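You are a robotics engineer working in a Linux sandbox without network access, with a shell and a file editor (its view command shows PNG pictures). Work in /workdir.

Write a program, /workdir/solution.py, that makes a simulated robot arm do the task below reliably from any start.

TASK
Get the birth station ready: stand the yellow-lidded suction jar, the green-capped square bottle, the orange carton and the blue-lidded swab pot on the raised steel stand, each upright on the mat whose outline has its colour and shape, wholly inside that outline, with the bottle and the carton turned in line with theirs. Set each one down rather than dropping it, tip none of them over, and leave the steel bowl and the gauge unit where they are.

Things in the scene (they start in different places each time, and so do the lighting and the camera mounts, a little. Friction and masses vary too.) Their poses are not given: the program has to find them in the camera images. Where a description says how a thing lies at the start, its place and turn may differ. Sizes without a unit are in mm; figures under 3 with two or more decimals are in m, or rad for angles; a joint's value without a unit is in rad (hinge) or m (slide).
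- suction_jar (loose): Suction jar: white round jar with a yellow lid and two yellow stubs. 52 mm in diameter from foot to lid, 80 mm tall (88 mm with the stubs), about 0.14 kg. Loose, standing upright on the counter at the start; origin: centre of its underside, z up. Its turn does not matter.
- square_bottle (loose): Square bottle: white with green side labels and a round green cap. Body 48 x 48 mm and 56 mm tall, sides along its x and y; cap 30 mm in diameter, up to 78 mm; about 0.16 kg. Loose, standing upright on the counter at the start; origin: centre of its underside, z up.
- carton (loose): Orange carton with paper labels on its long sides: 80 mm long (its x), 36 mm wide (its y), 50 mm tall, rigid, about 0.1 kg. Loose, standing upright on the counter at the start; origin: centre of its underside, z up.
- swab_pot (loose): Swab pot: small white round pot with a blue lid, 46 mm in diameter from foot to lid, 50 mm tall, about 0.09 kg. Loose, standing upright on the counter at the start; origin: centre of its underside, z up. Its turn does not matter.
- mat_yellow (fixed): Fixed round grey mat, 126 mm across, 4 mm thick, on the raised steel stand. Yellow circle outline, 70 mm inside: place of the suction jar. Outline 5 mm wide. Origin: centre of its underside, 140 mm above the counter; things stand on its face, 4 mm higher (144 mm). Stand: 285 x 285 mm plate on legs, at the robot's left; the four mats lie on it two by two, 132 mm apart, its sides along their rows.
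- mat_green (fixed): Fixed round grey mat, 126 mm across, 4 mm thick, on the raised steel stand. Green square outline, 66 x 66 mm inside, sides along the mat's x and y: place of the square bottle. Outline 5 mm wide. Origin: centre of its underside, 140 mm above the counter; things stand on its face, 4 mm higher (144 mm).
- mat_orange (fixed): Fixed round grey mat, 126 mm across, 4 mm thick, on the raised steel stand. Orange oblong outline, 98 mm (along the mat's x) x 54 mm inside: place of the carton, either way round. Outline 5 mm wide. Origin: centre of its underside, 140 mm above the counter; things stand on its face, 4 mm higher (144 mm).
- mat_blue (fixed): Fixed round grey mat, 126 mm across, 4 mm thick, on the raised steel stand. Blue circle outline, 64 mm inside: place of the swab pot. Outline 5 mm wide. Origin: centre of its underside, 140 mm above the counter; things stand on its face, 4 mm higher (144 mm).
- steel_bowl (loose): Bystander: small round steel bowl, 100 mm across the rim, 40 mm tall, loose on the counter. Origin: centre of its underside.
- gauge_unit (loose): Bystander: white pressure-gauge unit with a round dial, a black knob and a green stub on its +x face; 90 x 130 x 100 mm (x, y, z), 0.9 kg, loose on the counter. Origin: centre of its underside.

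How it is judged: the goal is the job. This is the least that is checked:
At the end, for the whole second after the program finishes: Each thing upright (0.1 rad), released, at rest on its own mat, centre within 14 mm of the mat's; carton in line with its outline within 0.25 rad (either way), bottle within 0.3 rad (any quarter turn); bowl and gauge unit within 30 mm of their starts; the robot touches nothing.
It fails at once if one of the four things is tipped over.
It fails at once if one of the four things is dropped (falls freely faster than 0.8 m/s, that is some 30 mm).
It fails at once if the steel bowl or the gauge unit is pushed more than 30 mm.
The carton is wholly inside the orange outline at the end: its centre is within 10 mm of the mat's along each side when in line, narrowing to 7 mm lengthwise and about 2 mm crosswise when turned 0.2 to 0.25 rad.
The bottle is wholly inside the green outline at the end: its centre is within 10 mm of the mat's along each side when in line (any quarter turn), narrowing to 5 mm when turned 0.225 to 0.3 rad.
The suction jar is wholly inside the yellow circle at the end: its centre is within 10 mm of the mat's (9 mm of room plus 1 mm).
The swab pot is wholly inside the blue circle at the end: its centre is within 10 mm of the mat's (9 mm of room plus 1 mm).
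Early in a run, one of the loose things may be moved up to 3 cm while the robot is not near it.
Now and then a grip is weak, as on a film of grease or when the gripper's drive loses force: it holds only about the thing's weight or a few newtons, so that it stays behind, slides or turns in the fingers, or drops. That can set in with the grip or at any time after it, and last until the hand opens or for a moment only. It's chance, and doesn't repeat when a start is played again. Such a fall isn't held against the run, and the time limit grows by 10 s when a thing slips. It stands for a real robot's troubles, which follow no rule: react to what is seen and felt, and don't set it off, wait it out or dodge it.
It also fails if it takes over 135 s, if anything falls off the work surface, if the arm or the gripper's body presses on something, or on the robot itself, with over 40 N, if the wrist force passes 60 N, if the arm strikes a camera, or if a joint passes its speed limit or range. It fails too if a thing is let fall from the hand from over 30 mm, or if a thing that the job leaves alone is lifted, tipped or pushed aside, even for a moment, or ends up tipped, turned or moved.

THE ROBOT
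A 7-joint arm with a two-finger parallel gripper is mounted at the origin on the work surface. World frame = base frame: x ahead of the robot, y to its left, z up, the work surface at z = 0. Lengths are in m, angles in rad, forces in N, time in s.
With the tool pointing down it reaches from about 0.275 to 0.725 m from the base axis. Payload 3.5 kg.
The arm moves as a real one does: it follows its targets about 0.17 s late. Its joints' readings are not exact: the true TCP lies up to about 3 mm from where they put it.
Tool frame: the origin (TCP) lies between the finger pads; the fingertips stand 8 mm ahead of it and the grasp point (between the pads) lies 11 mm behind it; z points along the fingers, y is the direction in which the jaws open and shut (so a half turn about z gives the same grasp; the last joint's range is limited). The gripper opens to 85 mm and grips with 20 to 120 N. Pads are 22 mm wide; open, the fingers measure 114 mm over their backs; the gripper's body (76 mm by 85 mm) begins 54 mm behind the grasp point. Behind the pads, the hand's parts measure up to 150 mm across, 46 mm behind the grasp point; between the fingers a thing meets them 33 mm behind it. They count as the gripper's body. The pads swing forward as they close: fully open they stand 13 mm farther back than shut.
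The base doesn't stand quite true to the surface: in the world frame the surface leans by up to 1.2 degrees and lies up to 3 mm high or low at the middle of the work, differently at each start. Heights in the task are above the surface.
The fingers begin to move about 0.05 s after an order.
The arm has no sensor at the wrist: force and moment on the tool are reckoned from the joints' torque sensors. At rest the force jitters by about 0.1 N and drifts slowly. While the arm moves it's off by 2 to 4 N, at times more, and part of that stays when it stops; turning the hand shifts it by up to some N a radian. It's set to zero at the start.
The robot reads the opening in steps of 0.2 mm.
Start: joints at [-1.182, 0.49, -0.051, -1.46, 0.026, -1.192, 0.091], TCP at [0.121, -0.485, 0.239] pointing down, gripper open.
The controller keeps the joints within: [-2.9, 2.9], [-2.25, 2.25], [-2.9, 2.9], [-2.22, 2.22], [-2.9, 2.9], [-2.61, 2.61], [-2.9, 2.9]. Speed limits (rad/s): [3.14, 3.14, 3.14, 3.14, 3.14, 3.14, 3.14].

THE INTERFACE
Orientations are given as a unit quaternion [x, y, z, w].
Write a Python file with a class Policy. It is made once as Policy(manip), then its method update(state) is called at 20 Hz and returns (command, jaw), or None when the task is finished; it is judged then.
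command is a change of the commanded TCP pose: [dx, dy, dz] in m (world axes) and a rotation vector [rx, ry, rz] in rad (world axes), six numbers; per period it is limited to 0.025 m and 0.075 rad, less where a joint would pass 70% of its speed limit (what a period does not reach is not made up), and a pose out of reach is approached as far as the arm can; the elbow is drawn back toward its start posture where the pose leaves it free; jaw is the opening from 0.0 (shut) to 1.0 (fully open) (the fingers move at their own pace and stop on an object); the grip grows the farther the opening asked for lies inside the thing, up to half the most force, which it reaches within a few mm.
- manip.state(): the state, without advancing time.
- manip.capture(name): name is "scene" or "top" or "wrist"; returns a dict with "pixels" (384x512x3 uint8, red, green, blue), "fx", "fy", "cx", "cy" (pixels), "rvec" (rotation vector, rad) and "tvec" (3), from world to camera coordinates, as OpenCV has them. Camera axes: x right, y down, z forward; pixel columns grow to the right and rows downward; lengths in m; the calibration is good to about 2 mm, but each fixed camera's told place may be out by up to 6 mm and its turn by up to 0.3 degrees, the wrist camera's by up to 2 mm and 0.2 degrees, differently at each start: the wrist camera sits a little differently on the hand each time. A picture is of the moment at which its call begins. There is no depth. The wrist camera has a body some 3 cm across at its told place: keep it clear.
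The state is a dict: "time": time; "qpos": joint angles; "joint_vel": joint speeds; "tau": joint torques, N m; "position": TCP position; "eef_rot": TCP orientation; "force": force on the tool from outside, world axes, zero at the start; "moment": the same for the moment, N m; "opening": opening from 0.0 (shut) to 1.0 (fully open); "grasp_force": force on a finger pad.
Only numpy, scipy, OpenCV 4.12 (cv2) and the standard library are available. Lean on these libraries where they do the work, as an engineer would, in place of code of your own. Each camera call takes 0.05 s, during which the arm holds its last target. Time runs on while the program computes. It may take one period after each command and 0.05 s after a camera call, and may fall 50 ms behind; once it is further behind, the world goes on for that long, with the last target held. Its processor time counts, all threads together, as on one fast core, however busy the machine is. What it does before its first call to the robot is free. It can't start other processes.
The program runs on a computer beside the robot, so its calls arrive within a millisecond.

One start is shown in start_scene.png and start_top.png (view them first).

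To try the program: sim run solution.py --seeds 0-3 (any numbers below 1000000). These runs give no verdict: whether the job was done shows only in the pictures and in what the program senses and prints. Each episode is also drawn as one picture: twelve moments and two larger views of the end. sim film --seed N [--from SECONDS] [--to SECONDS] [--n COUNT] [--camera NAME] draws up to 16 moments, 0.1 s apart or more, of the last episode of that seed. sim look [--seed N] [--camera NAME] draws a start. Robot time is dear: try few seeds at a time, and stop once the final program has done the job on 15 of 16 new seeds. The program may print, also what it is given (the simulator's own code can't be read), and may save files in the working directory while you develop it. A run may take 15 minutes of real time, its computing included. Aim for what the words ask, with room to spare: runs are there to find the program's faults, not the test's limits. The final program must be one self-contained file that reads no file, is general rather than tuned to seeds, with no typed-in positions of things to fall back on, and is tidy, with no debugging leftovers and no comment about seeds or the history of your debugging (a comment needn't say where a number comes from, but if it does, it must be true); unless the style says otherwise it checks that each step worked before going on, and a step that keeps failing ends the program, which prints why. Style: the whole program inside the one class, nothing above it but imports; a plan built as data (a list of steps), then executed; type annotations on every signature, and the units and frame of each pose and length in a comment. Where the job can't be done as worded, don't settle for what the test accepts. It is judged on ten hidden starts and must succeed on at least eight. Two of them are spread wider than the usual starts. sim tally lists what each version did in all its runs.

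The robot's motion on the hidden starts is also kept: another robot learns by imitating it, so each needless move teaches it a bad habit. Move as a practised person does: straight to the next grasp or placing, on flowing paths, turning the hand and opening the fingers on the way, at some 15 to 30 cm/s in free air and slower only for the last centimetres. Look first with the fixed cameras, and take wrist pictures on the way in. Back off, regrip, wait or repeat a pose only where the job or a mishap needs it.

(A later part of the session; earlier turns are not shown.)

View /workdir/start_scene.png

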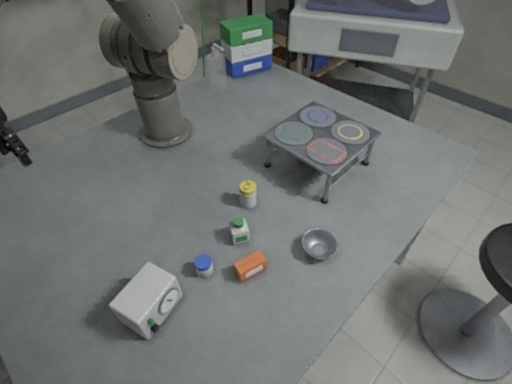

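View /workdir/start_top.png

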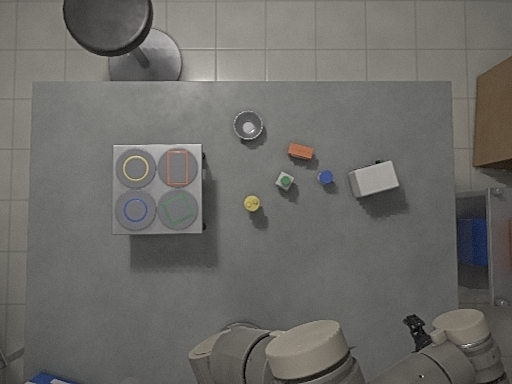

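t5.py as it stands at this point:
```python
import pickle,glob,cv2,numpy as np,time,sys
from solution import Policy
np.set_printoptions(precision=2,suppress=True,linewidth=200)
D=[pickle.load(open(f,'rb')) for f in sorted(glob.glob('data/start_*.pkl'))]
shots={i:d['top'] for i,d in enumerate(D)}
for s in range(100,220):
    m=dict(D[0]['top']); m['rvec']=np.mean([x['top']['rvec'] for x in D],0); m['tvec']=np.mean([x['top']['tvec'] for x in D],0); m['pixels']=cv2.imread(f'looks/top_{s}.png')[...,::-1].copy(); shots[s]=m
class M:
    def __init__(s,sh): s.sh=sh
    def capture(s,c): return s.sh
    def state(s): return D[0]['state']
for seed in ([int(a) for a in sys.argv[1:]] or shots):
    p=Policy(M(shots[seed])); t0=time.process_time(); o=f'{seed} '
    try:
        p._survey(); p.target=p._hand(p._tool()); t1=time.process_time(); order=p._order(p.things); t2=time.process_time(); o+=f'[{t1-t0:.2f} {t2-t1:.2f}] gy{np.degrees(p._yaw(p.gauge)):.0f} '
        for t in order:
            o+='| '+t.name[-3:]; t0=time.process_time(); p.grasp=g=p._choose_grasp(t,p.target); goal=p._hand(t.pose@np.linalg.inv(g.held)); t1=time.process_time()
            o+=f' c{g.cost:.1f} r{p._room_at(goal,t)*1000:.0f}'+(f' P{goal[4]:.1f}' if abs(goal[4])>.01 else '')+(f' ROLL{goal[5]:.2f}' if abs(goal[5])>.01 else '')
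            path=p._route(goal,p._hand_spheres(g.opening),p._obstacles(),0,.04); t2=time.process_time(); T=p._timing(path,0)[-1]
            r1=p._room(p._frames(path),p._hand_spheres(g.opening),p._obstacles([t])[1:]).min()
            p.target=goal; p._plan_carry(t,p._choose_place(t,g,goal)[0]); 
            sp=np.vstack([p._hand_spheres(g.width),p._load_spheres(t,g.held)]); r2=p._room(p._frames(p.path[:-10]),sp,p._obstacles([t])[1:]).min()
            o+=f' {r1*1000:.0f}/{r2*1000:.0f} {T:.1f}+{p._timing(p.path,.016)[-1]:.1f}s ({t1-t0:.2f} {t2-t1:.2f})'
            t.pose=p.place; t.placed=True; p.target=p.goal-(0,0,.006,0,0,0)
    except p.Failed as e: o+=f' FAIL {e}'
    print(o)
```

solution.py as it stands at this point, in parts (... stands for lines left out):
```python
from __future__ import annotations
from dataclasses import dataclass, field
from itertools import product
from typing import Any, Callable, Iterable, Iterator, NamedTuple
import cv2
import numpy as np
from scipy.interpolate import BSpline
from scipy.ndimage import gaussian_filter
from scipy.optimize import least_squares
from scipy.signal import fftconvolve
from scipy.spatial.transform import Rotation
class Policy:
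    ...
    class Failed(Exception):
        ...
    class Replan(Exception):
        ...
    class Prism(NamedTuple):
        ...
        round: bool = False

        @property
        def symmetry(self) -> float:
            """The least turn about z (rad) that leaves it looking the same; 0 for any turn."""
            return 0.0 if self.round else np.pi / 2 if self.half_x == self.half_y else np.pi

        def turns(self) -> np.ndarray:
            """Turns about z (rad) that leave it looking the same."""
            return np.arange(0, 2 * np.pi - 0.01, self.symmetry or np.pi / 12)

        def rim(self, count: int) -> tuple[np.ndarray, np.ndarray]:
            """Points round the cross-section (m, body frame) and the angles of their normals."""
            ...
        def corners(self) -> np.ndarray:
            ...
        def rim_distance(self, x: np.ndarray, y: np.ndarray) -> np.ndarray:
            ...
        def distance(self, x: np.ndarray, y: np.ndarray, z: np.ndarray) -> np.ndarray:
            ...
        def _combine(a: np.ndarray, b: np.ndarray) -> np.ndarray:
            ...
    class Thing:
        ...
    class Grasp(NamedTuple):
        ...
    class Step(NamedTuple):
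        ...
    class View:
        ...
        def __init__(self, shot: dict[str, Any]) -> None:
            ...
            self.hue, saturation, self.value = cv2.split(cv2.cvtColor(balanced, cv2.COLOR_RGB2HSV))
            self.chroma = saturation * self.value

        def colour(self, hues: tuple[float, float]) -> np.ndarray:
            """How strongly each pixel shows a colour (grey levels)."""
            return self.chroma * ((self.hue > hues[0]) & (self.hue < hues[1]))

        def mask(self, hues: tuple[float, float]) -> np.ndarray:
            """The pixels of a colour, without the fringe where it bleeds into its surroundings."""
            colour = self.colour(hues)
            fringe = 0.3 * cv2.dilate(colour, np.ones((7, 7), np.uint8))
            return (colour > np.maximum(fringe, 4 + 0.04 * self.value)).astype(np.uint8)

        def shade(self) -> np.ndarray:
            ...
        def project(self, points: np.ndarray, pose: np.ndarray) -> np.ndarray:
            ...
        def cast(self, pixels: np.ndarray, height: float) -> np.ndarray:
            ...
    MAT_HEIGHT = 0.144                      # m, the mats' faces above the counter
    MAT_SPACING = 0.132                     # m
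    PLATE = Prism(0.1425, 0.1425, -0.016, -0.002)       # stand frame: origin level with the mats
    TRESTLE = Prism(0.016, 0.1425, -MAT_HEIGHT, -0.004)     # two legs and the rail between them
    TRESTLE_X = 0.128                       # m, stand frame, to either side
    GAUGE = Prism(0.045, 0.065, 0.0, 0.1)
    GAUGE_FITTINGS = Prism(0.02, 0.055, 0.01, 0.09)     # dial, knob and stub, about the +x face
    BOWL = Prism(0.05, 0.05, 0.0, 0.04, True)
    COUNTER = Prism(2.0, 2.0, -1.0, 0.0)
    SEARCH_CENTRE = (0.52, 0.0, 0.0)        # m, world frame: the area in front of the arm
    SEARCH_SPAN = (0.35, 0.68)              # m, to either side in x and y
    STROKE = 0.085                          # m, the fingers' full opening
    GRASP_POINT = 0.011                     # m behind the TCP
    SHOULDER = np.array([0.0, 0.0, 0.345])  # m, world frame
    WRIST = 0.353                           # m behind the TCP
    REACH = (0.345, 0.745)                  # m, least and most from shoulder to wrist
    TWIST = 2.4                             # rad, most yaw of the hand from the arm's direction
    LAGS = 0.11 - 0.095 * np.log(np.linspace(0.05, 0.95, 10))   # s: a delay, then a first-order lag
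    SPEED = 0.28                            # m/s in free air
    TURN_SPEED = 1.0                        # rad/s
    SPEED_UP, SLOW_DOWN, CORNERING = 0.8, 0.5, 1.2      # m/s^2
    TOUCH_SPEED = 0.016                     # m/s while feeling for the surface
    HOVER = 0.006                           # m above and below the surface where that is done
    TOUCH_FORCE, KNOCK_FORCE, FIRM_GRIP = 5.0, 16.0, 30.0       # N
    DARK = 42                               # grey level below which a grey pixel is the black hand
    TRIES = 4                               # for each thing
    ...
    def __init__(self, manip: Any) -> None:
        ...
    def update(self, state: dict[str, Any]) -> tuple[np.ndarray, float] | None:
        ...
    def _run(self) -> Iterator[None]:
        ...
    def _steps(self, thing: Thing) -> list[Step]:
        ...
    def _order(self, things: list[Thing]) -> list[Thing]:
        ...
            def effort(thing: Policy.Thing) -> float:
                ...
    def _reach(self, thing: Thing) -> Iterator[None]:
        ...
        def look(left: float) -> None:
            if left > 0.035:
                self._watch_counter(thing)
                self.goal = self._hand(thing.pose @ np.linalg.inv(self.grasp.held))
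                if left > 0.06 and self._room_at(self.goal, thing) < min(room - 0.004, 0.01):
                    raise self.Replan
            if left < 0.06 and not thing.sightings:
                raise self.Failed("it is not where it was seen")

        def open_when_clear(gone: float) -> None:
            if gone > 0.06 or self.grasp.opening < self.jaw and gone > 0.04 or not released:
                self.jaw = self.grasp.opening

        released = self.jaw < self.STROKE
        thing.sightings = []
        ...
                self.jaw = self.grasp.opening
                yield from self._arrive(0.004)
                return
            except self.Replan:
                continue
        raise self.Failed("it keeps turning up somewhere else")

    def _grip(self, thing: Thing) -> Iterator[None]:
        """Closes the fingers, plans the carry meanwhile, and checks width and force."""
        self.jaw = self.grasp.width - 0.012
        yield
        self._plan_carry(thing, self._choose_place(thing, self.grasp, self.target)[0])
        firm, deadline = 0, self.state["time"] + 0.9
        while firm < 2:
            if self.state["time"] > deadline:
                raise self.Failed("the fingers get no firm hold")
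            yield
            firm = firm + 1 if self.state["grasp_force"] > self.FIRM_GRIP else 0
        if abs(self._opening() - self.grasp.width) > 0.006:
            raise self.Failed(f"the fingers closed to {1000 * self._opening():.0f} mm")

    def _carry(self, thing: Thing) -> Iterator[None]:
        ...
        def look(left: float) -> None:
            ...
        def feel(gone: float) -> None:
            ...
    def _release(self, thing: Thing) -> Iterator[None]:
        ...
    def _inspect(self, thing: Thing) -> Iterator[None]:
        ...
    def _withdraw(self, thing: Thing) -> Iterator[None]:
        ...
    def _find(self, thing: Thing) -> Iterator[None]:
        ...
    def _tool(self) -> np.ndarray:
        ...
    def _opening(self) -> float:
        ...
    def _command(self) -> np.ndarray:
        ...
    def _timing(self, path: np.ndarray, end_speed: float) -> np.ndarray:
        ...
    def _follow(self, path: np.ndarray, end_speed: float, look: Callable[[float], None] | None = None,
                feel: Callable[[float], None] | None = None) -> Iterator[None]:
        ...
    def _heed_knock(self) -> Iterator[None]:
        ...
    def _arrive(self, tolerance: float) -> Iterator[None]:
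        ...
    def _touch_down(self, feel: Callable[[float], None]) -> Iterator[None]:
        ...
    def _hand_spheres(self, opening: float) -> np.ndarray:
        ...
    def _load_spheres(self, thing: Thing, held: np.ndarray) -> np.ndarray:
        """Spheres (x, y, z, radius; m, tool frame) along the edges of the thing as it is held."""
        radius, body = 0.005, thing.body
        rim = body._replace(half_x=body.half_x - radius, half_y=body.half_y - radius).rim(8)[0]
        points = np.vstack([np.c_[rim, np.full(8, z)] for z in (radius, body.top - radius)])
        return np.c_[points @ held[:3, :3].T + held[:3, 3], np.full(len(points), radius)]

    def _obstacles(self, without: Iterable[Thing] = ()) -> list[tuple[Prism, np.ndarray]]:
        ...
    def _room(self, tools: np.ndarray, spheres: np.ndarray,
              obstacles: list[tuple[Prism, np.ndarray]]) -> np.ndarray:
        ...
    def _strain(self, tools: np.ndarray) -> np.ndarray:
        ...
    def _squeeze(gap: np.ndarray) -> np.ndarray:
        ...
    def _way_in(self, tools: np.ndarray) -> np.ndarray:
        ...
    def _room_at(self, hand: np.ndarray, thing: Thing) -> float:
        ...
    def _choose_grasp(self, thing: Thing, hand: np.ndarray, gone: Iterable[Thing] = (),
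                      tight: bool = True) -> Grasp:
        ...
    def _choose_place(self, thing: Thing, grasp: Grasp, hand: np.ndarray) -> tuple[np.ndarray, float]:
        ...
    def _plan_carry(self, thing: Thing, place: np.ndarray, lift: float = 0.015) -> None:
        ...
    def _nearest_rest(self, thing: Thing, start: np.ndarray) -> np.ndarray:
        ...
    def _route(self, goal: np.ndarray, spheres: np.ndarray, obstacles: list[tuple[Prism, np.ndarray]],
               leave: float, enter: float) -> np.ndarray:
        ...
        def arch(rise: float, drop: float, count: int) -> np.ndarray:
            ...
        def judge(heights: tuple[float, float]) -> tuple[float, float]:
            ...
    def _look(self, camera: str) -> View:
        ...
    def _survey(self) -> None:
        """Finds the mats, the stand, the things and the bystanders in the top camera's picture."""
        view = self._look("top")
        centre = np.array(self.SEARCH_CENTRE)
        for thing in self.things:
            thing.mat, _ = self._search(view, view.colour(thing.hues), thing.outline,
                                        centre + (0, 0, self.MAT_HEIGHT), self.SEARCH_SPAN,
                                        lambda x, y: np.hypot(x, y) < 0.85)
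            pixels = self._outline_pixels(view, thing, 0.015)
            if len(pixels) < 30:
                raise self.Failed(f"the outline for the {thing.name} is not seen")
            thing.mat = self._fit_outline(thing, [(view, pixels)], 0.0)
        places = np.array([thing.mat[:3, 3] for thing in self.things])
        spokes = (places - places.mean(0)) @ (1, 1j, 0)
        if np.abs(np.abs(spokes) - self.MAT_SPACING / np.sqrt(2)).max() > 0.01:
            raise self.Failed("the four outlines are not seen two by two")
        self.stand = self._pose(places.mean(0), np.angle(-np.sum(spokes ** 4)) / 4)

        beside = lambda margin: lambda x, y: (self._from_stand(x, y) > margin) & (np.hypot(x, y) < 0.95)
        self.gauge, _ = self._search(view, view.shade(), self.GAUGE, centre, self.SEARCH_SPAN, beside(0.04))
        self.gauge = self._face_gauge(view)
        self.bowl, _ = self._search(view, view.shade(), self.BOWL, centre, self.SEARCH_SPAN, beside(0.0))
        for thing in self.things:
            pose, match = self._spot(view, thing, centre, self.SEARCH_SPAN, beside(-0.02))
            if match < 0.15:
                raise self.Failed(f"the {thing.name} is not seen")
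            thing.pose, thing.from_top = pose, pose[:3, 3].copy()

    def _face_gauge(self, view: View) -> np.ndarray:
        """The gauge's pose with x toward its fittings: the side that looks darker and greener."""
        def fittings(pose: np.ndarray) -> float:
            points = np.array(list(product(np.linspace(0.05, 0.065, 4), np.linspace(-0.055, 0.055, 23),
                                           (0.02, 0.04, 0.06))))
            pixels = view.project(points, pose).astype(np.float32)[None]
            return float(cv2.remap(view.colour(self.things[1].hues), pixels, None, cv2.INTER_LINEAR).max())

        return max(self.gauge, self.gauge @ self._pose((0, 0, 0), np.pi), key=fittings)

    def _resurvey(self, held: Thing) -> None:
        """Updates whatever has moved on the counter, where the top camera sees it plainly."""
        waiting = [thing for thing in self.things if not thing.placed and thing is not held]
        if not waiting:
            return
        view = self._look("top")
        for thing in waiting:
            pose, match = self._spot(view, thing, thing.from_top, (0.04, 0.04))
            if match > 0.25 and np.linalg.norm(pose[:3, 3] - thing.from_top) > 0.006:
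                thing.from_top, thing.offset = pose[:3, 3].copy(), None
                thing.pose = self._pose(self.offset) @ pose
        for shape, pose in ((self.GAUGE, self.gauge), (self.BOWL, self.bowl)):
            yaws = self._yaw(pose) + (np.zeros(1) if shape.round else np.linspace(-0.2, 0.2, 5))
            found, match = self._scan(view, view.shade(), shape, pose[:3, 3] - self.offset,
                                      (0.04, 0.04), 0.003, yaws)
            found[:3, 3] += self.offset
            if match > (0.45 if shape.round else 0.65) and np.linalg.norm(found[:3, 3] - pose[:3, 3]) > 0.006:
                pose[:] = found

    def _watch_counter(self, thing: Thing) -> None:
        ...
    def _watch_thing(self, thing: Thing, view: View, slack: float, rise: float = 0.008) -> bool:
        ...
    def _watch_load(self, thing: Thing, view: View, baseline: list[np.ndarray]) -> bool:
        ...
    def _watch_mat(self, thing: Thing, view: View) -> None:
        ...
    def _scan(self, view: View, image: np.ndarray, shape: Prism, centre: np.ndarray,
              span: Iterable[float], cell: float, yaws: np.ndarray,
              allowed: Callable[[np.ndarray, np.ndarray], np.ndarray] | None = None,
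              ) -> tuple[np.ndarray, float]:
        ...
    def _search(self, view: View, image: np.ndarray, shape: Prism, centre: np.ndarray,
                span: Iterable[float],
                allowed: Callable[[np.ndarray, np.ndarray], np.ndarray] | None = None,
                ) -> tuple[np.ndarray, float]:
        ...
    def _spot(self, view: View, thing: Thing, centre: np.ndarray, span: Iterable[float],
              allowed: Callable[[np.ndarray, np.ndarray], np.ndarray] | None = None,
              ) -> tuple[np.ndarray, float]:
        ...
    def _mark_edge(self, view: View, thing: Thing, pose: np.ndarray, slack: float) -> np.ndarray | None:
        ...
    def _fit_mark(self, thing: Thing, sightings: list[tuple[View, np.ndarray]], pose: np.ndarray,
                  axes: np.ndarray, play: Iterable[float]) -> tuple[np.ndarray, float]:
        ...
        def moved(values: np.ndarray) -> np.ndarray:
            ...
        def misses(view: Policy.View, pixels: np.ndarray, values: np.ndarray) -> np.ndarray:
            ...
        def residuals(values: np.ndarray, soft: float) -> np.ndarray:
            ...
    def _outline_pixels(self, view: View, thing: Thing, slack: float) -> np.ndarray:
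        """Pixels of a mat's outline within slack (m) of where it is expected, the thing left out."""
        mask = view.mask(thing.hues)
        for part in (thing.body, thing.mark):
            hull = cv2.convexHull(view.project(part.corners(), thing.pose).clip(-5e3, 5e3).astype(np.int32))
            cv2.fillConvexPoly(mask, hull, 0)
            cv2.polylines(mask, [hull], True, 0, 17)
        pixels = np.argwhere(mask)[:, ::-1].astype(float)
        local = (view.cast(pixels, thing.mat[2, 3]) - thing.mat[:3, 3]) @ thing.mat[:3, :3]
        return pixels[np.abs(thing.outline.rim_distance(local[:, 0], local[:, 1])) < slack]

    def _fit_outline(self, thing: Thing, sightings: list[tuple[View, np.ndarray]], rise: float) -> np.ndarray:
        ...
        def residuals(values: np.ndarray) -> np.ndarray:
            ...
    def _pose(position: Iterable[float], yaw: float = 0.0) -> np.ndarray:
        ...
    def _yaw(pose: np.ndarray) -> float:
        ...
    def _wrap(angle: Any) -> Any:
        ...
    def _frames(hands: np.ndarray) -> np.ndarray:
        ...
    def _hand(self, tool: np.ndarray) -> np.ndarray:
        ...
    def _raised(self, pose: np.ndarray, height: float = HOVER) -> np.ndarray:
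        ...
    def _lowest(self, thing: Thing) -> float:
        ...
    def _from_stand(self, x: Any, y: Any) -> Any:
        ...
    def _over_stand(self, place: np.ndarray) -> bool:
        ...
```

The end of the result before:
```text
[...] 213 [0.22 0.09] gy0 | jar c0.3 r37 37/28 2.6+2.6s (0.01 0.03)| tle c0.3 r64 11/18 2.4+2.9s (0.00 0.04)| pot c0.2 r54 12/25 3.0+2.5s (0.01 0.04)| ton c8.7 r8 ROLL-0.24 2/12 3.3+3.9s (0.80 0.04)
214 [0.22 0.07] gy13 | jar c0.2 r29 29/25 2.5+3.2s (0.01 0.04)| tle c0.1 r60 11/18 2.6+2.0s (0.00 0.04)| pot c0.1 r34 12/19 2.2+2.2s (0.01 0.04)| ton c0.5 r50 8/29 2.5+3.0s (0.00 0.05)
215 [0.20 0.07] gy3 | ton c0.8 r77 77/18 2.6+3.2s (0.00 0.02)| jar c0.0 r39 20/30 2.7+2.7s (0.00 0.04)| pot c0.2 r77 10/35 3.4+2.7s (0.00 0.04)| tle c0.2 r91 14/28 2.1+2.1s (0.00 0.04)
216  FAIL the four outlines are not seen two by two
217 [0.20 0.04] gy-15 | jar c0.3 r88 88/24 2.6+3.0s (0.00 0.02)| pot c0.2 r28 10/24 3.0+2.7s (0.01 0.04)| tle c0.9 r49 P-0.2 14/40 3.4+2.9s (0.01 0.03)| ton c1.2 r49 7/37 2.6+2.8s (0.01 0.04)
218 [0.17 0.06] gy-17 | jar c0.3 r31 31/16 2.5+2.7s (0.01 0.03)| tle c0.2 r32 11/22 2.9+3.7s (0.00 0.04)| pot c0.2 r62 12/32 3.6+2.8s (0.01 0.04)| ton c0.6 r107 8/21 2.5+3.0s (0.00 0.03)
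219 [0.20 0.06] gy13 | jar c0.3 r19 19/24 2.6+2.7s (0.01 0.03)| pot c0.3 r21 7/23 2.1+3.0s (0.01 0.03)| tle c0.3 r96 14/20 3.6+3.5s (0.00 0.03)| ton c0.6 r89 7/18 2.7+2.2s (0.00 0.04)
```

```bash
cd /workdir; cat > t6.py <<'E'
exec(open('t5.py').read().split('for seed in')[0])
for seed in (118,125,155,185,186,188,216):
    p=Policy(M(shots[seed]))
    try: p._survey()
    except p.Failed as e: print(seed,[t.mat[:2,3] for t in p.things])
ims=[]
for seed in list(range(12))+list(range(100,112)):
    p=Policy(M(shots[seed])); p._survey(); v=p._look('top'); c=v.project(np.zeros((1,3)),p.gauge)[0].astype(int)
    ims.append(cv2.resize(shots[seed]['pixels'][c[1]-32:c[1]+28,c[0]-25:c[0]+45,::-1],None,fx=4,fy=4,interpolation=cv2.INTER_CUBIC))
cv2.imwrite('z.png',np.vstack([np.hstack(ims[i:i+6]) for i in range(0,24,6)]))
E
python3 t6.py
```

View /workdir/z.png

```text
118 [array([ 0.54, -0.23]), array([0.55, 0.21]), array([0.55, 0.08]), array([0.68, 0.07])]
125 [array([0.53, 0.11]), array([0.54, 0.24]), array([0., 0.]), array([0., 0.])]
155 [array([ 0.51, -0.15]), array([0.4 , 0.41]), array([0.54, 0.42]), array([0.41, 0.28])]
185 [array([ 0.59, -0.33]), array([0.5 , 0.21]), array([0.63, 0.2 ]), array([0.64, 0.34])]
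186 [array([ 0.58, -0.18]), array([0.47, 0.32]), array([0.48, 0.19]), array([0.6 , 0.33])]
188 [array([ 0.48, -0.31]), array([0.6 , 0.16]), array([0.59, 0.29]), array([0.47, 0.15])]
216 [array([ 0.59, -0.23]), array([0.57, 0.24]), array([0.58, 0.11]), array([0.45, 0.1 ])]
```

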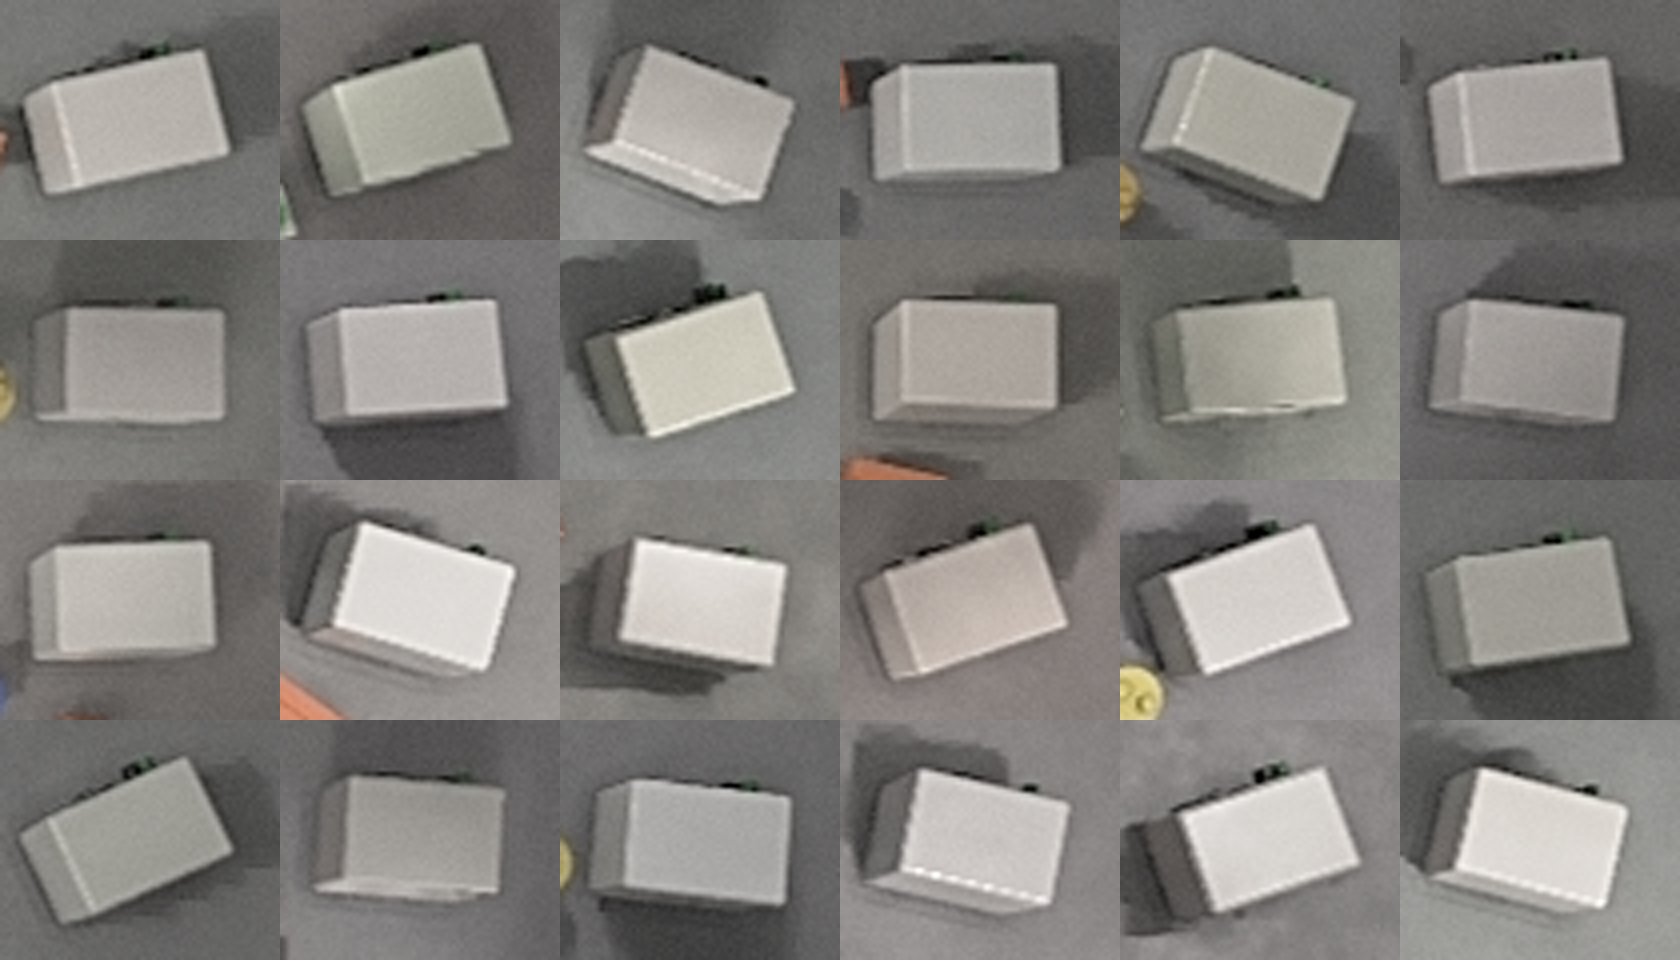

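```bash
cd /workdir; python3 - <<'E'
s=open('solution.py').read()
def rep(a,b,n=1):
    global s
    assert s.count(a)>=1,a
    s=s.replace(a,b)
rep('''        def turns(self)''','''        def grown(self, margin: float) -> Policy.Prism:
            """The prism with a margin (m) added round its cross-section."""
            return self._replace(half_x=self.half_x + margin, half_y=self.half_y + margin)

        def turns(self)''')
rep("body._replace(half_x=body.half_x - radius, half_y=body.half_y - radius)","body.grown(-radius)")
rep("view.colour(thing.hues), thing.outline,\n","view.colour(thing.hues), thing.outline.grown(0.006),\n")
rep('''        def mask(self, hues: tuple[float, float]) -> np.ndarray:
            """The pixels of a colour, without the fringe where it bleeds into its surroundings."""''','''        def mask(self, hues: tuple[float, float], least: float = 0.04) -> np.ndarray:
            """The pixels of a colour above a least saturation, without the fringe where it bleeds."""''')
rep("4 + 0.04 * self.value","4 + least * self.value")
rep("        mask = view.mask(thing.hues)\n","        mask = view.mask(thing.hues, 0.02)\n")
a=s.index('        """The gauge\'s pose with x toward'); b=s.index("    def _resurvey")
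s=s[:a]+'''        """The gauge's pose with x toward its fittings: the side where the black knob shows."""
        knob = np.array(list(product(np.linspace(0.05, 0.07, 9), np.linspace(-0.05, 0.0, 17), (0.03,))))

        def darkest(pose: np.ndarray) -> float:
            pixels = view.project(knob, pose).astype(np.float32)[None]
            shades = cv2.remap(view.value, pixels, None, cv2.INTER_LINEAR, borderMode=cv2.BORDER_REPLICATE)
            return float(shades.min())

        return min(self.gauge, self.gauge @ self._pose((0, 0, 0), np.pi), key=darkest)

'''+s[b:]
a=s.index("        def open_when_clear"); b=s.index("    def _grip(")
s=s[:a]+'''        def set_fingers(gone: float) -> None:
            if gone >= 1.5 * leave:
                self.jaw = self.grasp.opening

        thing.sightings = []
        for _ in range(self.TRIES):
            self.grasp = self._choose_grasp(thing, self.target)
            self.goal = self._hand(thing.pose @ np.linalg.inv(self.grasp.held))
            room = self._room_at(self.goal, thing)
            spheres, obstacles = self._hand_spheres(self.grasp.opening), self._obstacles()
            if np.all(np.abs(self.goal - self.target) < np.repeat([0.015, 0.1], 3)):    # already round it
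                leave, path = 0.0, np.linspace(self.target, self.goal, 20)
            else:
                leave = 0.025 if self._room(self._frames(self.target), spheres, obstacles).min() < 0.015 else 0.0
                path = self._route(self.goal, spheres, obstacles, leave, 0.04)
            try:
                yield from self._follow(path, 0.0, look, set_fingers)
                self.jaw = self.grasp.opening
                yield from self._arrive(0.004)
                return
            except self.Replan:
                continue
        raise self.Failed("it keeps turning up somewhere else")

'''+s[b:]
rep('''            if left > 0.035:
''','''            if left > 0.035 or not thing.sightings:
''')
open('solution.py','w').write(s)
E
OMP_NUM_THREADS=1 python3 t5.py > o.txt; grep FAIL o.txt; grep -o 'gy[-0-9]*' o.txt | tr -d gy | sort -n | sed -n '1p;$p'
cat > dev_tail.py <<'E'


import os as _os, pickle as _pk, time as _tm
_Base = Policy
class Policy(_Base):
    def __init__(self, manip):
        self.dir = f'/workdir/runs/{_tm.time_ns()}'; _os.makedirs(self.dir); print(self.dir)
        self.n = 0; self.tag = 'start'; outer = self; self.f = open(self.dir + '/log.pkl', 'wb')
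        class M:
            def state(s): return manip.state()
            def capture(s, c):
                st = manip.state(); sh = manip.capture(c); outer.n += 1
                _pk.dump((outer.tag, c, st, sh), open(f'{outer.dir}/{outer.n:04d}.pkl', 'wb')); return sh
        super().__init__(M())
    def _steps(self, thing):
        def wrap(a):
            def g(t):
                self.tag = t.name.split()[-1] + a.__name__
                yield from a(t)
                if a.__name__ in ('_grip','_carry','_inspect'):
                    e=np.linalg.inv(t.mat)@t.pose
                    print(f"   {self.state['time']:.2f} {self.tag} hand", np.round(self.target, 3), 'cost %.1f'%self.grasp.cost, 'held', np.round(self.grasp.held[:3,3]*1e3,1), 'n', len(t.sightings), len(t.mat_sightings), 'dz %.1f'%(1e3*(self.state['position'][2]-self.goal[2])+6) if a.__name__=='_carry' else ('err',np.round(e[:3,3]*1e3,1),round(float(np.degrees((self._yaw(e)+.785)%1.571-.785)),1)) if a.__name__=='_inspect' else ('off',np.round(self.offset*1e3,1)))
            return g
        return [self.Step(wrap(s.action), s.thing) for s in super()._steps(thing)]
    def update(self, state):
        r = super().update(state)
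        _pk.dump((self.tag, state, self.target.copy(), self.goal.copy(), self.jaw, self.n, r), self.f); self.f.flush()
        return r
E
cat > dev.sh <<'E'
cd /workdir; cat solution.py dev_tail.py > dev.py; sim run dev.py --seeds $1
E
mkdir -p runs; bash dev.sh 0-1
```

```text
118  FAIL the four outlines are not seen two by two
125  FAIL the outline for the square bottle is not seen
155  FAIL the four outlines are not seen two by two
185  FAIL the four outlines are not seen two by two
186  FAIL the four outlines are not seen two by two
188  FAIL the four outlines are not seen two by two
216  FAIL the four outlines are not seen two by two
-177
180
seed 0: ran (32.66 s, 0.31 s of it while the program computed)
  peaks (forces smoothed over 0.04 s; joint_speed as a share of its limit): {'wrist_N': 13.9, 'joint_speed': 0.49}
  printed:
    /workdir/runs/1799217644266519429
       3.96 jar_grip hand [ 0.548 -0.114  0.054 -0.785 -0.    -0.   ] cost 0.3 held [ 0. -0. 50.] n 5 0 ('off', array([-6.4, -2.4,  3.2]))
       7.66 jar_carry hand [ 0.428  0.343  0.207 -0.262  0.    -0.   ] cost 0.3 held [ 0.5  0.5 53.3] n 5 7 dz -1.8
    7.9 s, suction jar: on its mat with 8.6 mm to spare
       7.91 jar_inspect hand [ 0.428  0.343  0.207 -0.262  0.    -0.   ] cost 0.3 held [ 0.5  0.5 53.3] n 1 7 ('err', array([-0.3, -0.3, -2.2]), 30.0)
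       11.71 bottle_grip hand [ 0.653 -0.171  0.04   0.142 -0.    -0.   ] cost 0.2 held [ 0. -0. 37.] n 5 0 ('off', array([-6.8, -4.1,  4.8]))
       15.51 bottle_carry hand [ 0.558  0.321  0.192  0.728  0.    -0.   ] cost 0.2 held [ 0.   1.  39.7] n 5 6 dz -3.2
    15.8 s, square bottle: on its mat with 8.7 mm to spare
       15.76 bottle_inspect hand [ 0.558  0.321  0.192  0.728  0.    -0.   ] cost 0.2 held [ 0.   1.  39.7] n 1 6 ('err', array([-0.3,  0.1, -3.2]), 0.0)
       18.81 pot_grip hand [ 0.503  0.     0.023  0.524 -0.    -0.   ] cost 0.1 held [ 0. -0. 17.] n 3 0 ('off', array([-7.2, -4.8,  4.8]))
    19.2 s, swab pot: the hand ran into something
       20.11 pot_grip hand [ 0.504 -0.001  0.022  0.524 -0.    -0.   ] cost 0.2 held [ 0. -0. 17.] n 1 0 ('off', array([-6.6, -4.8,  4.6]))
       22.91 pot_carry hand [ 0.409  0.211  0.168  0.524 -0.    -0.   ] cost 0.2 held [ 0.1  0.7 16.7] n 1 4 dz -3.3
    23.2 s, swab pot: on its mat with 7.7 mm to spare
       23.16 pot_inspect hand [ 0.409  0.211  0.168  0.524 -0.    -0.   ] cost 0.2 held [ 0.1  0.7 16.7] n 1 4 ('err', array([ 1.2,  0.4, -2.7]), 0.0)
       26.91 carton_grip hand [ 0.582 -0.317  0.02   1.245 -0.    -0.   ] cost 1.2 held [ 0. -0. 17.] n 4 0 ('off', array([-5.8, -6.7,  3.7]))
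       30.31 carton_carry hand [ 0.537  0.194  0.171 -0.594 -0.028 -0.   ] cost 1.2 held [ 2.2 -0.8 10.7] n 4 3 dz 6.4
    30.6 s, carton: on its mat with 6.4 mm to spare
       30.56 carton_inspect hand [ 0.537  0.194  0.171 -0.594 -0.028 -0.   ] cost 1.2 held [ 2.2 -0.8 10.7] n 1 3 ('err', array([-0.1,  2.2,  1. ]), -0.6)
    All four things stand on their mats.
seed 1: ran (20.02 s, 0.33 s of it while the program computed)
  peaks (forces smoothed over 0.04 s; joint_speed as a share of its limit): {'wrist_N': 16.94, 'joint_speed': 0.27}
  printed:
    /workdir/runs/1799217644167740559
       3.67 bottle_grip hand [ 0.565 -0.375  0.039 -1.309 -0.    -0.   ] cost 0.4 held [-0. -0. 37.] n 5 0 ('off', array([  3.8, -10.3,   1.5]))
    5.2 s, square bottle: the grip went weak, so it was put down
       6.08 bottle_grip hand [ 0.568 -0.376  0.041 -1.309 -0.    -0.   ] cost 0.4 held [-0. -0. 37.] n 1 0 ('off', array([  3.8, -10.3,   1.5]))
       10.47 bottle_carry hand [ 0.388  0.355  0.19   0.181 -0.    -0.   ] cost 0.4 held [-0.8 -1.7 39.7] n 1 7 dz 0.2
    10.7 s, square bottle: on its mat with 8.0 mm to spare
       10.72 bottle_inspect hand [ 0.388  0.355  0.19   0.181 -0.    -0.   ] cost 0.4 held [-0.8 -1.7 39.7] n 1 7 ('err', array([ 1. , -0.9, -0.1]), -0.0)
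       14.07 jar_grip hand [ 0.545 -0.03   0.051  0.262  0.    -0.   ] cost 0.0 held [ 0. -0. 50.] n 6 0 ('off', array([  1.6, -11.1,   1.7]))
       17.07 jar_carry hand [ 0.404  0.224  0.199  0.262  0.    -0.   ] cost 0.0 held [-0.1 -1.3 50.4] n 6 5 dz -3.1
    17.3 s, suction jar: it is not seen upright on its mat
    17.8 s, suction jar: it cannot be found
    18.2 s, suction jar: it cannot be found
    18.7 s, suction jar: it cannot be found
    Stopped: the suction jar failed 4 times
seed 0 drawn, picture: /workdir/pics/film_17_0.png
seed 1 drawn, picture: /workdir/pics/film_17_1.png
2 run
```

```bash
cd /workdir; grep -n "grown" solution.py; grep -E 'gy-?1[0-9][0-9]' o.txt | cut -c1-30; cat > show.py <<'E'
import sys,pickle,glob,numpy as np,cv2
np.set_printoptions(precision=1,suppress=True,linewidth=200)
def load(d):
    f=open(d+'/log.pkl','rb'); L=[]
    while True:
        try: L.append(pickle.load(f))
        except EOFError: return L
def run(k): return glob.glob('/workdir/runs/*'+k)[0]
if __name__=='__main__':
    d=run(sys.argv[1]); a,b=map(float,sys.argv[2:4])
    if len(sys.argv)==4:
        for tag,st,t,g,j,n,r in load(d):
            if a<=st['time']<=b: print(tag,'%.2f'%st['time'],n,t[:3]*1e3,st['position']*1e3,st['force'],'%.1f %.1f %.1f'%(j*1e3,st['opening']*85,st['grasp_force']))
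    else:
        P=[(f[-8:-4],)+pickle.load(open(f,'rb')) for f in sorted(glob.glob(d+'/0*.pkl'))]; P=[p for p in P if a<=p[3]['time']<=b]
        P=[P[i] for i in np.unique(np.linspace(0,len(P)-1,int(sys.argv[4])).astype(int))]; ims=[]
        for n,tag,c,st,sh in P:
            m=sh['pixels'][...,::-1].copy(); cv2.putText(m,f"{n} {tag} {st['time']:.2f}",(2,14),0,.5,(0,0,255)); ims.append(m)
        while len(ims)%4: ims.append(ims[0]*0)
        cv2.imwrite('/workdir/z.png',np.vstack([np.hstack(ims[i:i+4]) for i in range(0,len(ims),4)]))
E
python3 show.py 519429 18.2 19.3; python3 show.py 740559 3.3 6.2; python3 show.py 740559 16.3 18.8 8
```

View /workdir/z.png

```text
49:        def grown(self, margin: float) -> Policy.Prism:
536:        rim = body.grown(-radius).rim(8)[0]
721:            thing.mat, _ = self._search(view, view.colour(thing.hues), thing.outline.grown(0.006),
4 [0.58 0.11] gy160 | jar c0.2
102 [0.27 0.12] gy170 | jar c0
108 [0.23 0.12] gy175 | pot c0
112 [0.67 0.12] gy177 | pot c0
121 [0.23 0.11] gy170 | tle c0
122 [0.23 0.12] gy178 | tle c0
123 [0.23 0.09] gy155 | tle c0
137 [0.26 0.11] gy168 | jar c0
138 [0.30 0.14] gy162 | jar c0
140 [0.24 0.10] gy177 | tle c0
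143 [0.26 0.08] gy165 | tle c0
148 [0.26 0.13] gy180 | tle c0
149 [0.27 0.09] gy157 | pot c0
159 [0.26 0.11] gy170 | tle c0
161 [0.22 0.07] gy165 | pot c0
173 [0.27 0.11] gy173 | tle c0
174 [0.25 0.10] gy165 | pot c0
175 [0.26 0.09] gy-173 | jar c
182 [0.24 0.12] gy160 | jar c0
187 [0.16 0.06] gy168 | pot c0
197 [0.35 0.07] gy180 | jar c0
199 [0.18 0.07] gy173 | tle c0
207 [0.28 0.08] gy172 | jar c0
210 [0.17 0.06] gy160 | tle c0
212 [0.23 0.07] gy-175 | tle c
215 [0.18 0.06] gy-177 | ton c
pot_reach 18.21 74 [502.8   0.2  25.4] [504.6   0.3  50.5] [-10.2  -6.8  -0.8] 72.0 72.0 0.0
pot_reach 18.26 74 [502.8   0.2  23.7] [504.3   0.2  43.2] [-8.9 -7.1 -0.3] 72.0 72.0 0.0
pot_reach 18.31 74 [502.8   0.2  22.6] [504.4   0.1  37.5] [-8.1 -8.  -1. ] 72.0 72.0 0.0
pot_reach 18.36 74 [502.8   0.2  22.6] [504.2   0.2  33.1] [-8.9 -7.8 -0. ] 72.0 72.0 0.0
pot_reach 18.41 74 [502.8   0.2  22.6] [504.    0.3  29.7] [-8.2 -7.3  0.1] 72.0 72.0 0.0
pot_reach 18.46 74 [502.8   0.2  22.6] [503.9   0.3  27.3] [-7.5 -7.3  1.3] 72.0 72.0 0.0
pot_grip 18.51 74 [502.8   0.2  22.6] [503.7   0.3  25.7] [-7.8 -7.   1.3] 34.0 72.0 0.0
pot_grip 18.56 74 [502.8   0.2  22.6] [503.6   0.1  24.8] [-8.1 -6.6  1.4] 34.0 72.0 0.0
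pot_grip 18.61 74 [502.8   0.2  22.6] [503.6  -0.3  24.3] [-7.9 -6.8  0.4] 34.0 66.3 0.0
pot_grip 18.66 74 [502.8   0.2  22.6] [503.4  -0.5  24. ] [-8.3 -6.2  0.3] 34.0 59.1 0.0
pot_grip 18.71 74 [502.8   0.2  22.6] [503.3  -0.4  23.6] [-8.5 -6.3  0.3] 34.0 51.7 0.0
pot_grip 18.76 74 [502.8   0.2  22.6] [503.1  -0.2  23.5] [-12.5  -2.2  37.4] 34.0 44.9 56.4
pot_carry 18.81 74 [503.    0.1  22.9] [503.5  -0.1  23.6] [-7.2 -4.8 19.4] 34.0 44.7 63.5
pot_carry 18.86 74 [503.    0.1  22.9] [503.5  -0.1  23.7] [-6.9 -5.4  8.9] 34.0 44.7 62.2
pot_carry 18.91 74 [503.    0.1  22.9] [503.5  -0.1  23.7] [-6.7 -6.1 11.7] 34.0 44.7 62.2
pot_carry 18.96 74 [503.    0.1  22.9] [503.5  -0.1  23.7] [-5.9 -6.2 10. ] 34.0 44.7 62.2
pot_carry 19.01 74 [503.    0.1  22.9] [503.5  -0.1  23.7] [-5.5 -6.1  9.3] 34.0 44.7 62.2
pot_carry 19.06 74 [503.    0.1  22.9] [503.5  -0.1  23.7] [-4.9 -6.2 10.1] 34.0 44.7 62.2
pot_carry 19.11 74 [503.    0.1  22.9] [503.3  -0.2  23.7] [-5.4 -5.9 11.3] 34.0 44.7 62.2
pot_carry 19.16 74 [503.    0.1  22.9] [503.3  -0.2  23.7] [-5.9 -5.8 11.8] 34.0 44.7 62.2
pot_carry 19.21 74 [503.    0.1  22.9] [503.3  -0.2  23.7] [-6.5 -5.6 12.1] 72.0 44.7 62.2
pot_carry 19.26 74 [503.    0.1  22.9] [503.3  -0.2  23.7] [-6.9 -5.5 13. ] 72.0 44.7 62.3
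bottle_reach 3.33 12 [ 565.3 -375.3   38.5] [ 565.6 -378.4   41.3] [0.  1.6 1.4] 74.0 74.0 0.0
bottle_grip 3.38 12 [ 565.3 -375.3   38.5] [ 565.5 -378.3   41.1] [-0.1  1.9  1.2] 36.0 74.0 0.0
bottle_grip 3.42 12 [ 565.3 -375.3   38.5] [ 565.3 -378.2   40.8] [-0.2  2.   1.3] 36.0 74.0 0.0
bottle_grip 3.48 12 [ 565.3 -375.3   38.5] [ 565.2 -378.1   40.6] [0.2 1.8 1.6] 36.0 68.2 0.0
bottle_grip 3.52 12 [ 565.3 -375.3   38.5] [ 565.1 -378.    40.4] [0.8 2.2 1. ] 36.0 61.2 0.0
bottle_grip 3.58 12 [ 565.3 -375.3   38.5] [ 565.  -378.    40.3] [1.  2.3 1. ] 36.0 53.8 0.0
bottle_grip 3.62 12 [ 565.3 -375.3   38.5] [ 564.9 -378.    40.6] [-2.4  9.3 34.5] 36.0 46.8 56.2
bottle_carry 3.67 12 [ 565.3 -375.3   41.2] [ 565.7 -378.4   41.2] [ 0.5  1.  -0.5] 36.0 46.8 64.2
bottle_carry 3.73 13 [ 565.3 -375.3   47.8] [ 565.6 -378.3   40.7] [2.8 0.3 3.9] 36.0 46.8 65.0
bottle_carry 3.83 13 [ 565.3 -375.4   54.6] [ 565.4 -378.1   40.6] [0.2 1.6 3.8] 36.0 46.8 65.4
bottle_carry 3.88 13 [ 565.3 -375.4   63.3] [ 564.8 -377.5   40.6] [1.1 1.4 1.2] 36.0 47.1 37.1
bottle_carry 3.92 13 [ 565.3 -375.4   64.3] [ 563.1 -375.9   41.2] [ 1.4  1.4 -3. ] 36.0 47.3 29.6
bottle_carry 3.98 14 [ 565.3 -375.4   71.8] [ 562.1 -374.5   44.7] [-1.   1.3 -5.1] 36.0 47.3 28.5
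bottle_carry 4.08 14 [ 565.3 -375.4   75.5] [ 565.2 -376.2   58.6] [ 0.7  2.9 -2.7] 36.0 47.3 28.2
bottle_carry 4.12 14 [ 565.3 -375.4   77.9] [ 566.3 -377.    63.6] [ 1.5 -0.2 -2.4] 36.0 47.3 28.2
bottle_carry 4.17 15 [ 565.3 -375.4   78.3] [ 565.7 -376.8   67.2] [ 0.6  1.2 -2.8] 36.0 47.3 28.3
bottle_carry 4.28 15 [ 565.3 -375.4   75.2] [ 565.4 -376.8   74.2] [ 0.3  1.4 -2. ] 36.0 47.3 28.2
bottle_carry 4.33 15 [ 565.3 -375.4   70. ] [ 565.8 -377.    76.6] [-0.8  1.8 -2.3] 36.0 47.3 28.2
bottle_carry 4.38 16 [ 565.3 -375.4   56.8] [ 565.9 -377.2   77.8] [-1.3  1.9 -3.1] 36.0 47.3 28.2
bottle_carry 4.47 16 [ 565.3 -375.4   51.6] [ 566.2 -377.3   76.5] [-1.5  0.3 -3. ] 36.0 47.3 28.3
bottle_carry 4.53 16 [ 565.3 -375.4   47.8] [ 567.5 -377.8   74.8] [-0.4  1.  -1.4] 36.0 47.3 28.3
bottle_carry 4.58 17 [ 565.3 -375.4   43.8] [ 568.6 -377.8   69.9] [2.3 0.8 1.2] 36.0 47.3 28.3
bottle_carry 4.67 17 [ 565.3 -375.4   43. ] [ 565.6 -375.4   54.7] [ 0.5  1.9 -2.5] 36.0 47.3 28.3
bottle_carry 4.72 17 [ 565.3 -375.4   42.2] [ 564.4 -375.    49.9] [-0.1  1.9 -3.1] 36.0 47.3 28.3
bottle_carry 4.78 17 [ 565.3 -375.4   41.4] [ 564.5 -375.5   47.2] [ 0.6  2.1 -0.5] 36.0 47.3 28.3
bottle_carry 4.83 17 [ 565.3 -375.4   40.6] [ 564.9 -376.2   45.6] [ 1.1  1.8 -0.4] 36.0 47.3 28.3
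bottle_carry 4.88 17 [ 565.3 -375.4   39.8] [ 565.1 -376.8   44.7] [1.3 0.8 0.2] 36.0 47.3 28.3
bottle_carry 4.92 17 [ 565.3 -375.4   39. ] [ 565.3 -377.2   44. ] [ 0.3  0.5 -0.4] 36.0 47.3 28.3
bottle_carry 4.97 17 [ 565.3 -375.4   38.2] [ 565.3 -377.3   43.2] [ 0.7  0.1 -0.7] 36.0 47.3 28.3
bottle_carry 5.03 17 [ 565.3 -375.4   37.4] [ 565.4 -377.2   42.3] [ 1.   0.5 -0.5] 36.0 47.3 28.3
bottle_carry 5.08 17 [ 565.3 -375.4   36.6] [ 565.5 -377.    41.4] [ 0.3  0.5 -0.7] 36.0 47.3 28.3
bottle_carry 5.12 17 [ 565.3 -375.4   35.8] [ 565.6 -376.8   40.5] [1.3 1.9 4.4] 36.0 47.3 26.8
bottle_carry 5.17 17 [ 565.3 -375.4   40. ] [ 565.7 -376.9   40. ] [0.  2.1 5.2] 74.0 47.3 27.2
bottle_carry 5.22 17 [ 565.3 -375.4   40. ] [ 565.7 -377.1   39.3] [1.  2.2 5.1] 74.0 47.3 27.9
bottle_carry 5.28 17 [ 565.3 -375.4   40. ] [ 565.4 -376.7   38.3] [1.3 2.1 1.3] 74.0 53.2 0.0
bottle_carry 5.33 17 [ 565.3 -375.4   40. ] [ 565.3 -376.5   38.2] [0.4 2.3 1.3] 74.0 60.5 0.0
bottle_carry 5.38 17 [ 565.3 -375.4   40. ] [ 565.6 -376.8   38.8] [0.8 1.1 1.9] 74.0 67.5 0.0
bottle_carry 5.42 17 [ 565.3 -375.4   40. ] [ 565.  -376.6   38.7] [0.4 0.6 1.8] 74.0 73.4 0.0
bottle_carry 5.47 17 [ 565.3 -375.4   40. ] [ 564.4 -376.2   38.2] [0.  0.4 0.7] 74.0 74.0 0.0
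bottle_carry 5.53 17 [ 565.3 -375.4   40. ] [ 564.4 -376.2   38.5] [0.5 0.7 1.1] 74.0 74.0 0.0
bottle_reach 5.58 18 [ 566.1 -375.7   40.5] [ 564.6 -376.3   39. ] [0.5 0.5 1. ] 74.0 74.0 0.0
bottle_reach 5.67 19 [ 567.9 -376.3   41.5] [ 564.6 -376.5   39.9] [-0.5  1.1  0.5] 74.0 74.0 0.0
bottle_grip 5.78 19 [ 567.9 -376.3   41.4] [ 564.4 -376.1   40.1] [-0.4  0.4  0.7] 36.0 74.0 0.0
bottle_grip 5.83 19 [ 567.9 -376.3   41.4] [ 564.8 -375.7   40.2] [-0.6  0.1 -0.4] 36.0 74.0 0.0
bottle_grip 5.88 19 [ 567.9 -376.3   41.4] [ 566.2 -375.8   41.4] [-0.9  1.  -0.7] 36.0 68.2 0.0
bottle_grip 5.92 19 [ 567.9 -376.3   41.4] [ 567.9 -376.4   43. ] [-1.   2.5  0.2] 36.0 61.2 0.0
bottle_grip 5.97 19 [ 567.9 -376.3   41.4] [ 568.8 -376.8   43.7] [-1.8  1.5  0.1] 36.0 53.8 0.0
bottle_grip 6.03 19 [ 567.9 -376.3   41.4] [ 568.7 -377.1   44. ] [-3.2  9.2 45.5] 36.0 46.8 55.2
bottle_carry 6.08 19 [ 567.9 -376.3   44.1] [ 569.2 -377.3   44.4] [0.2 1.3 0.1] 36.0 46.6 64.3
bottle_carry 6.12 20 [ 568.  -376.3   50.8] [ 569.3 -377.2   44.2] [1.2 1.  6. ] 36.0 46.6 65.4
```

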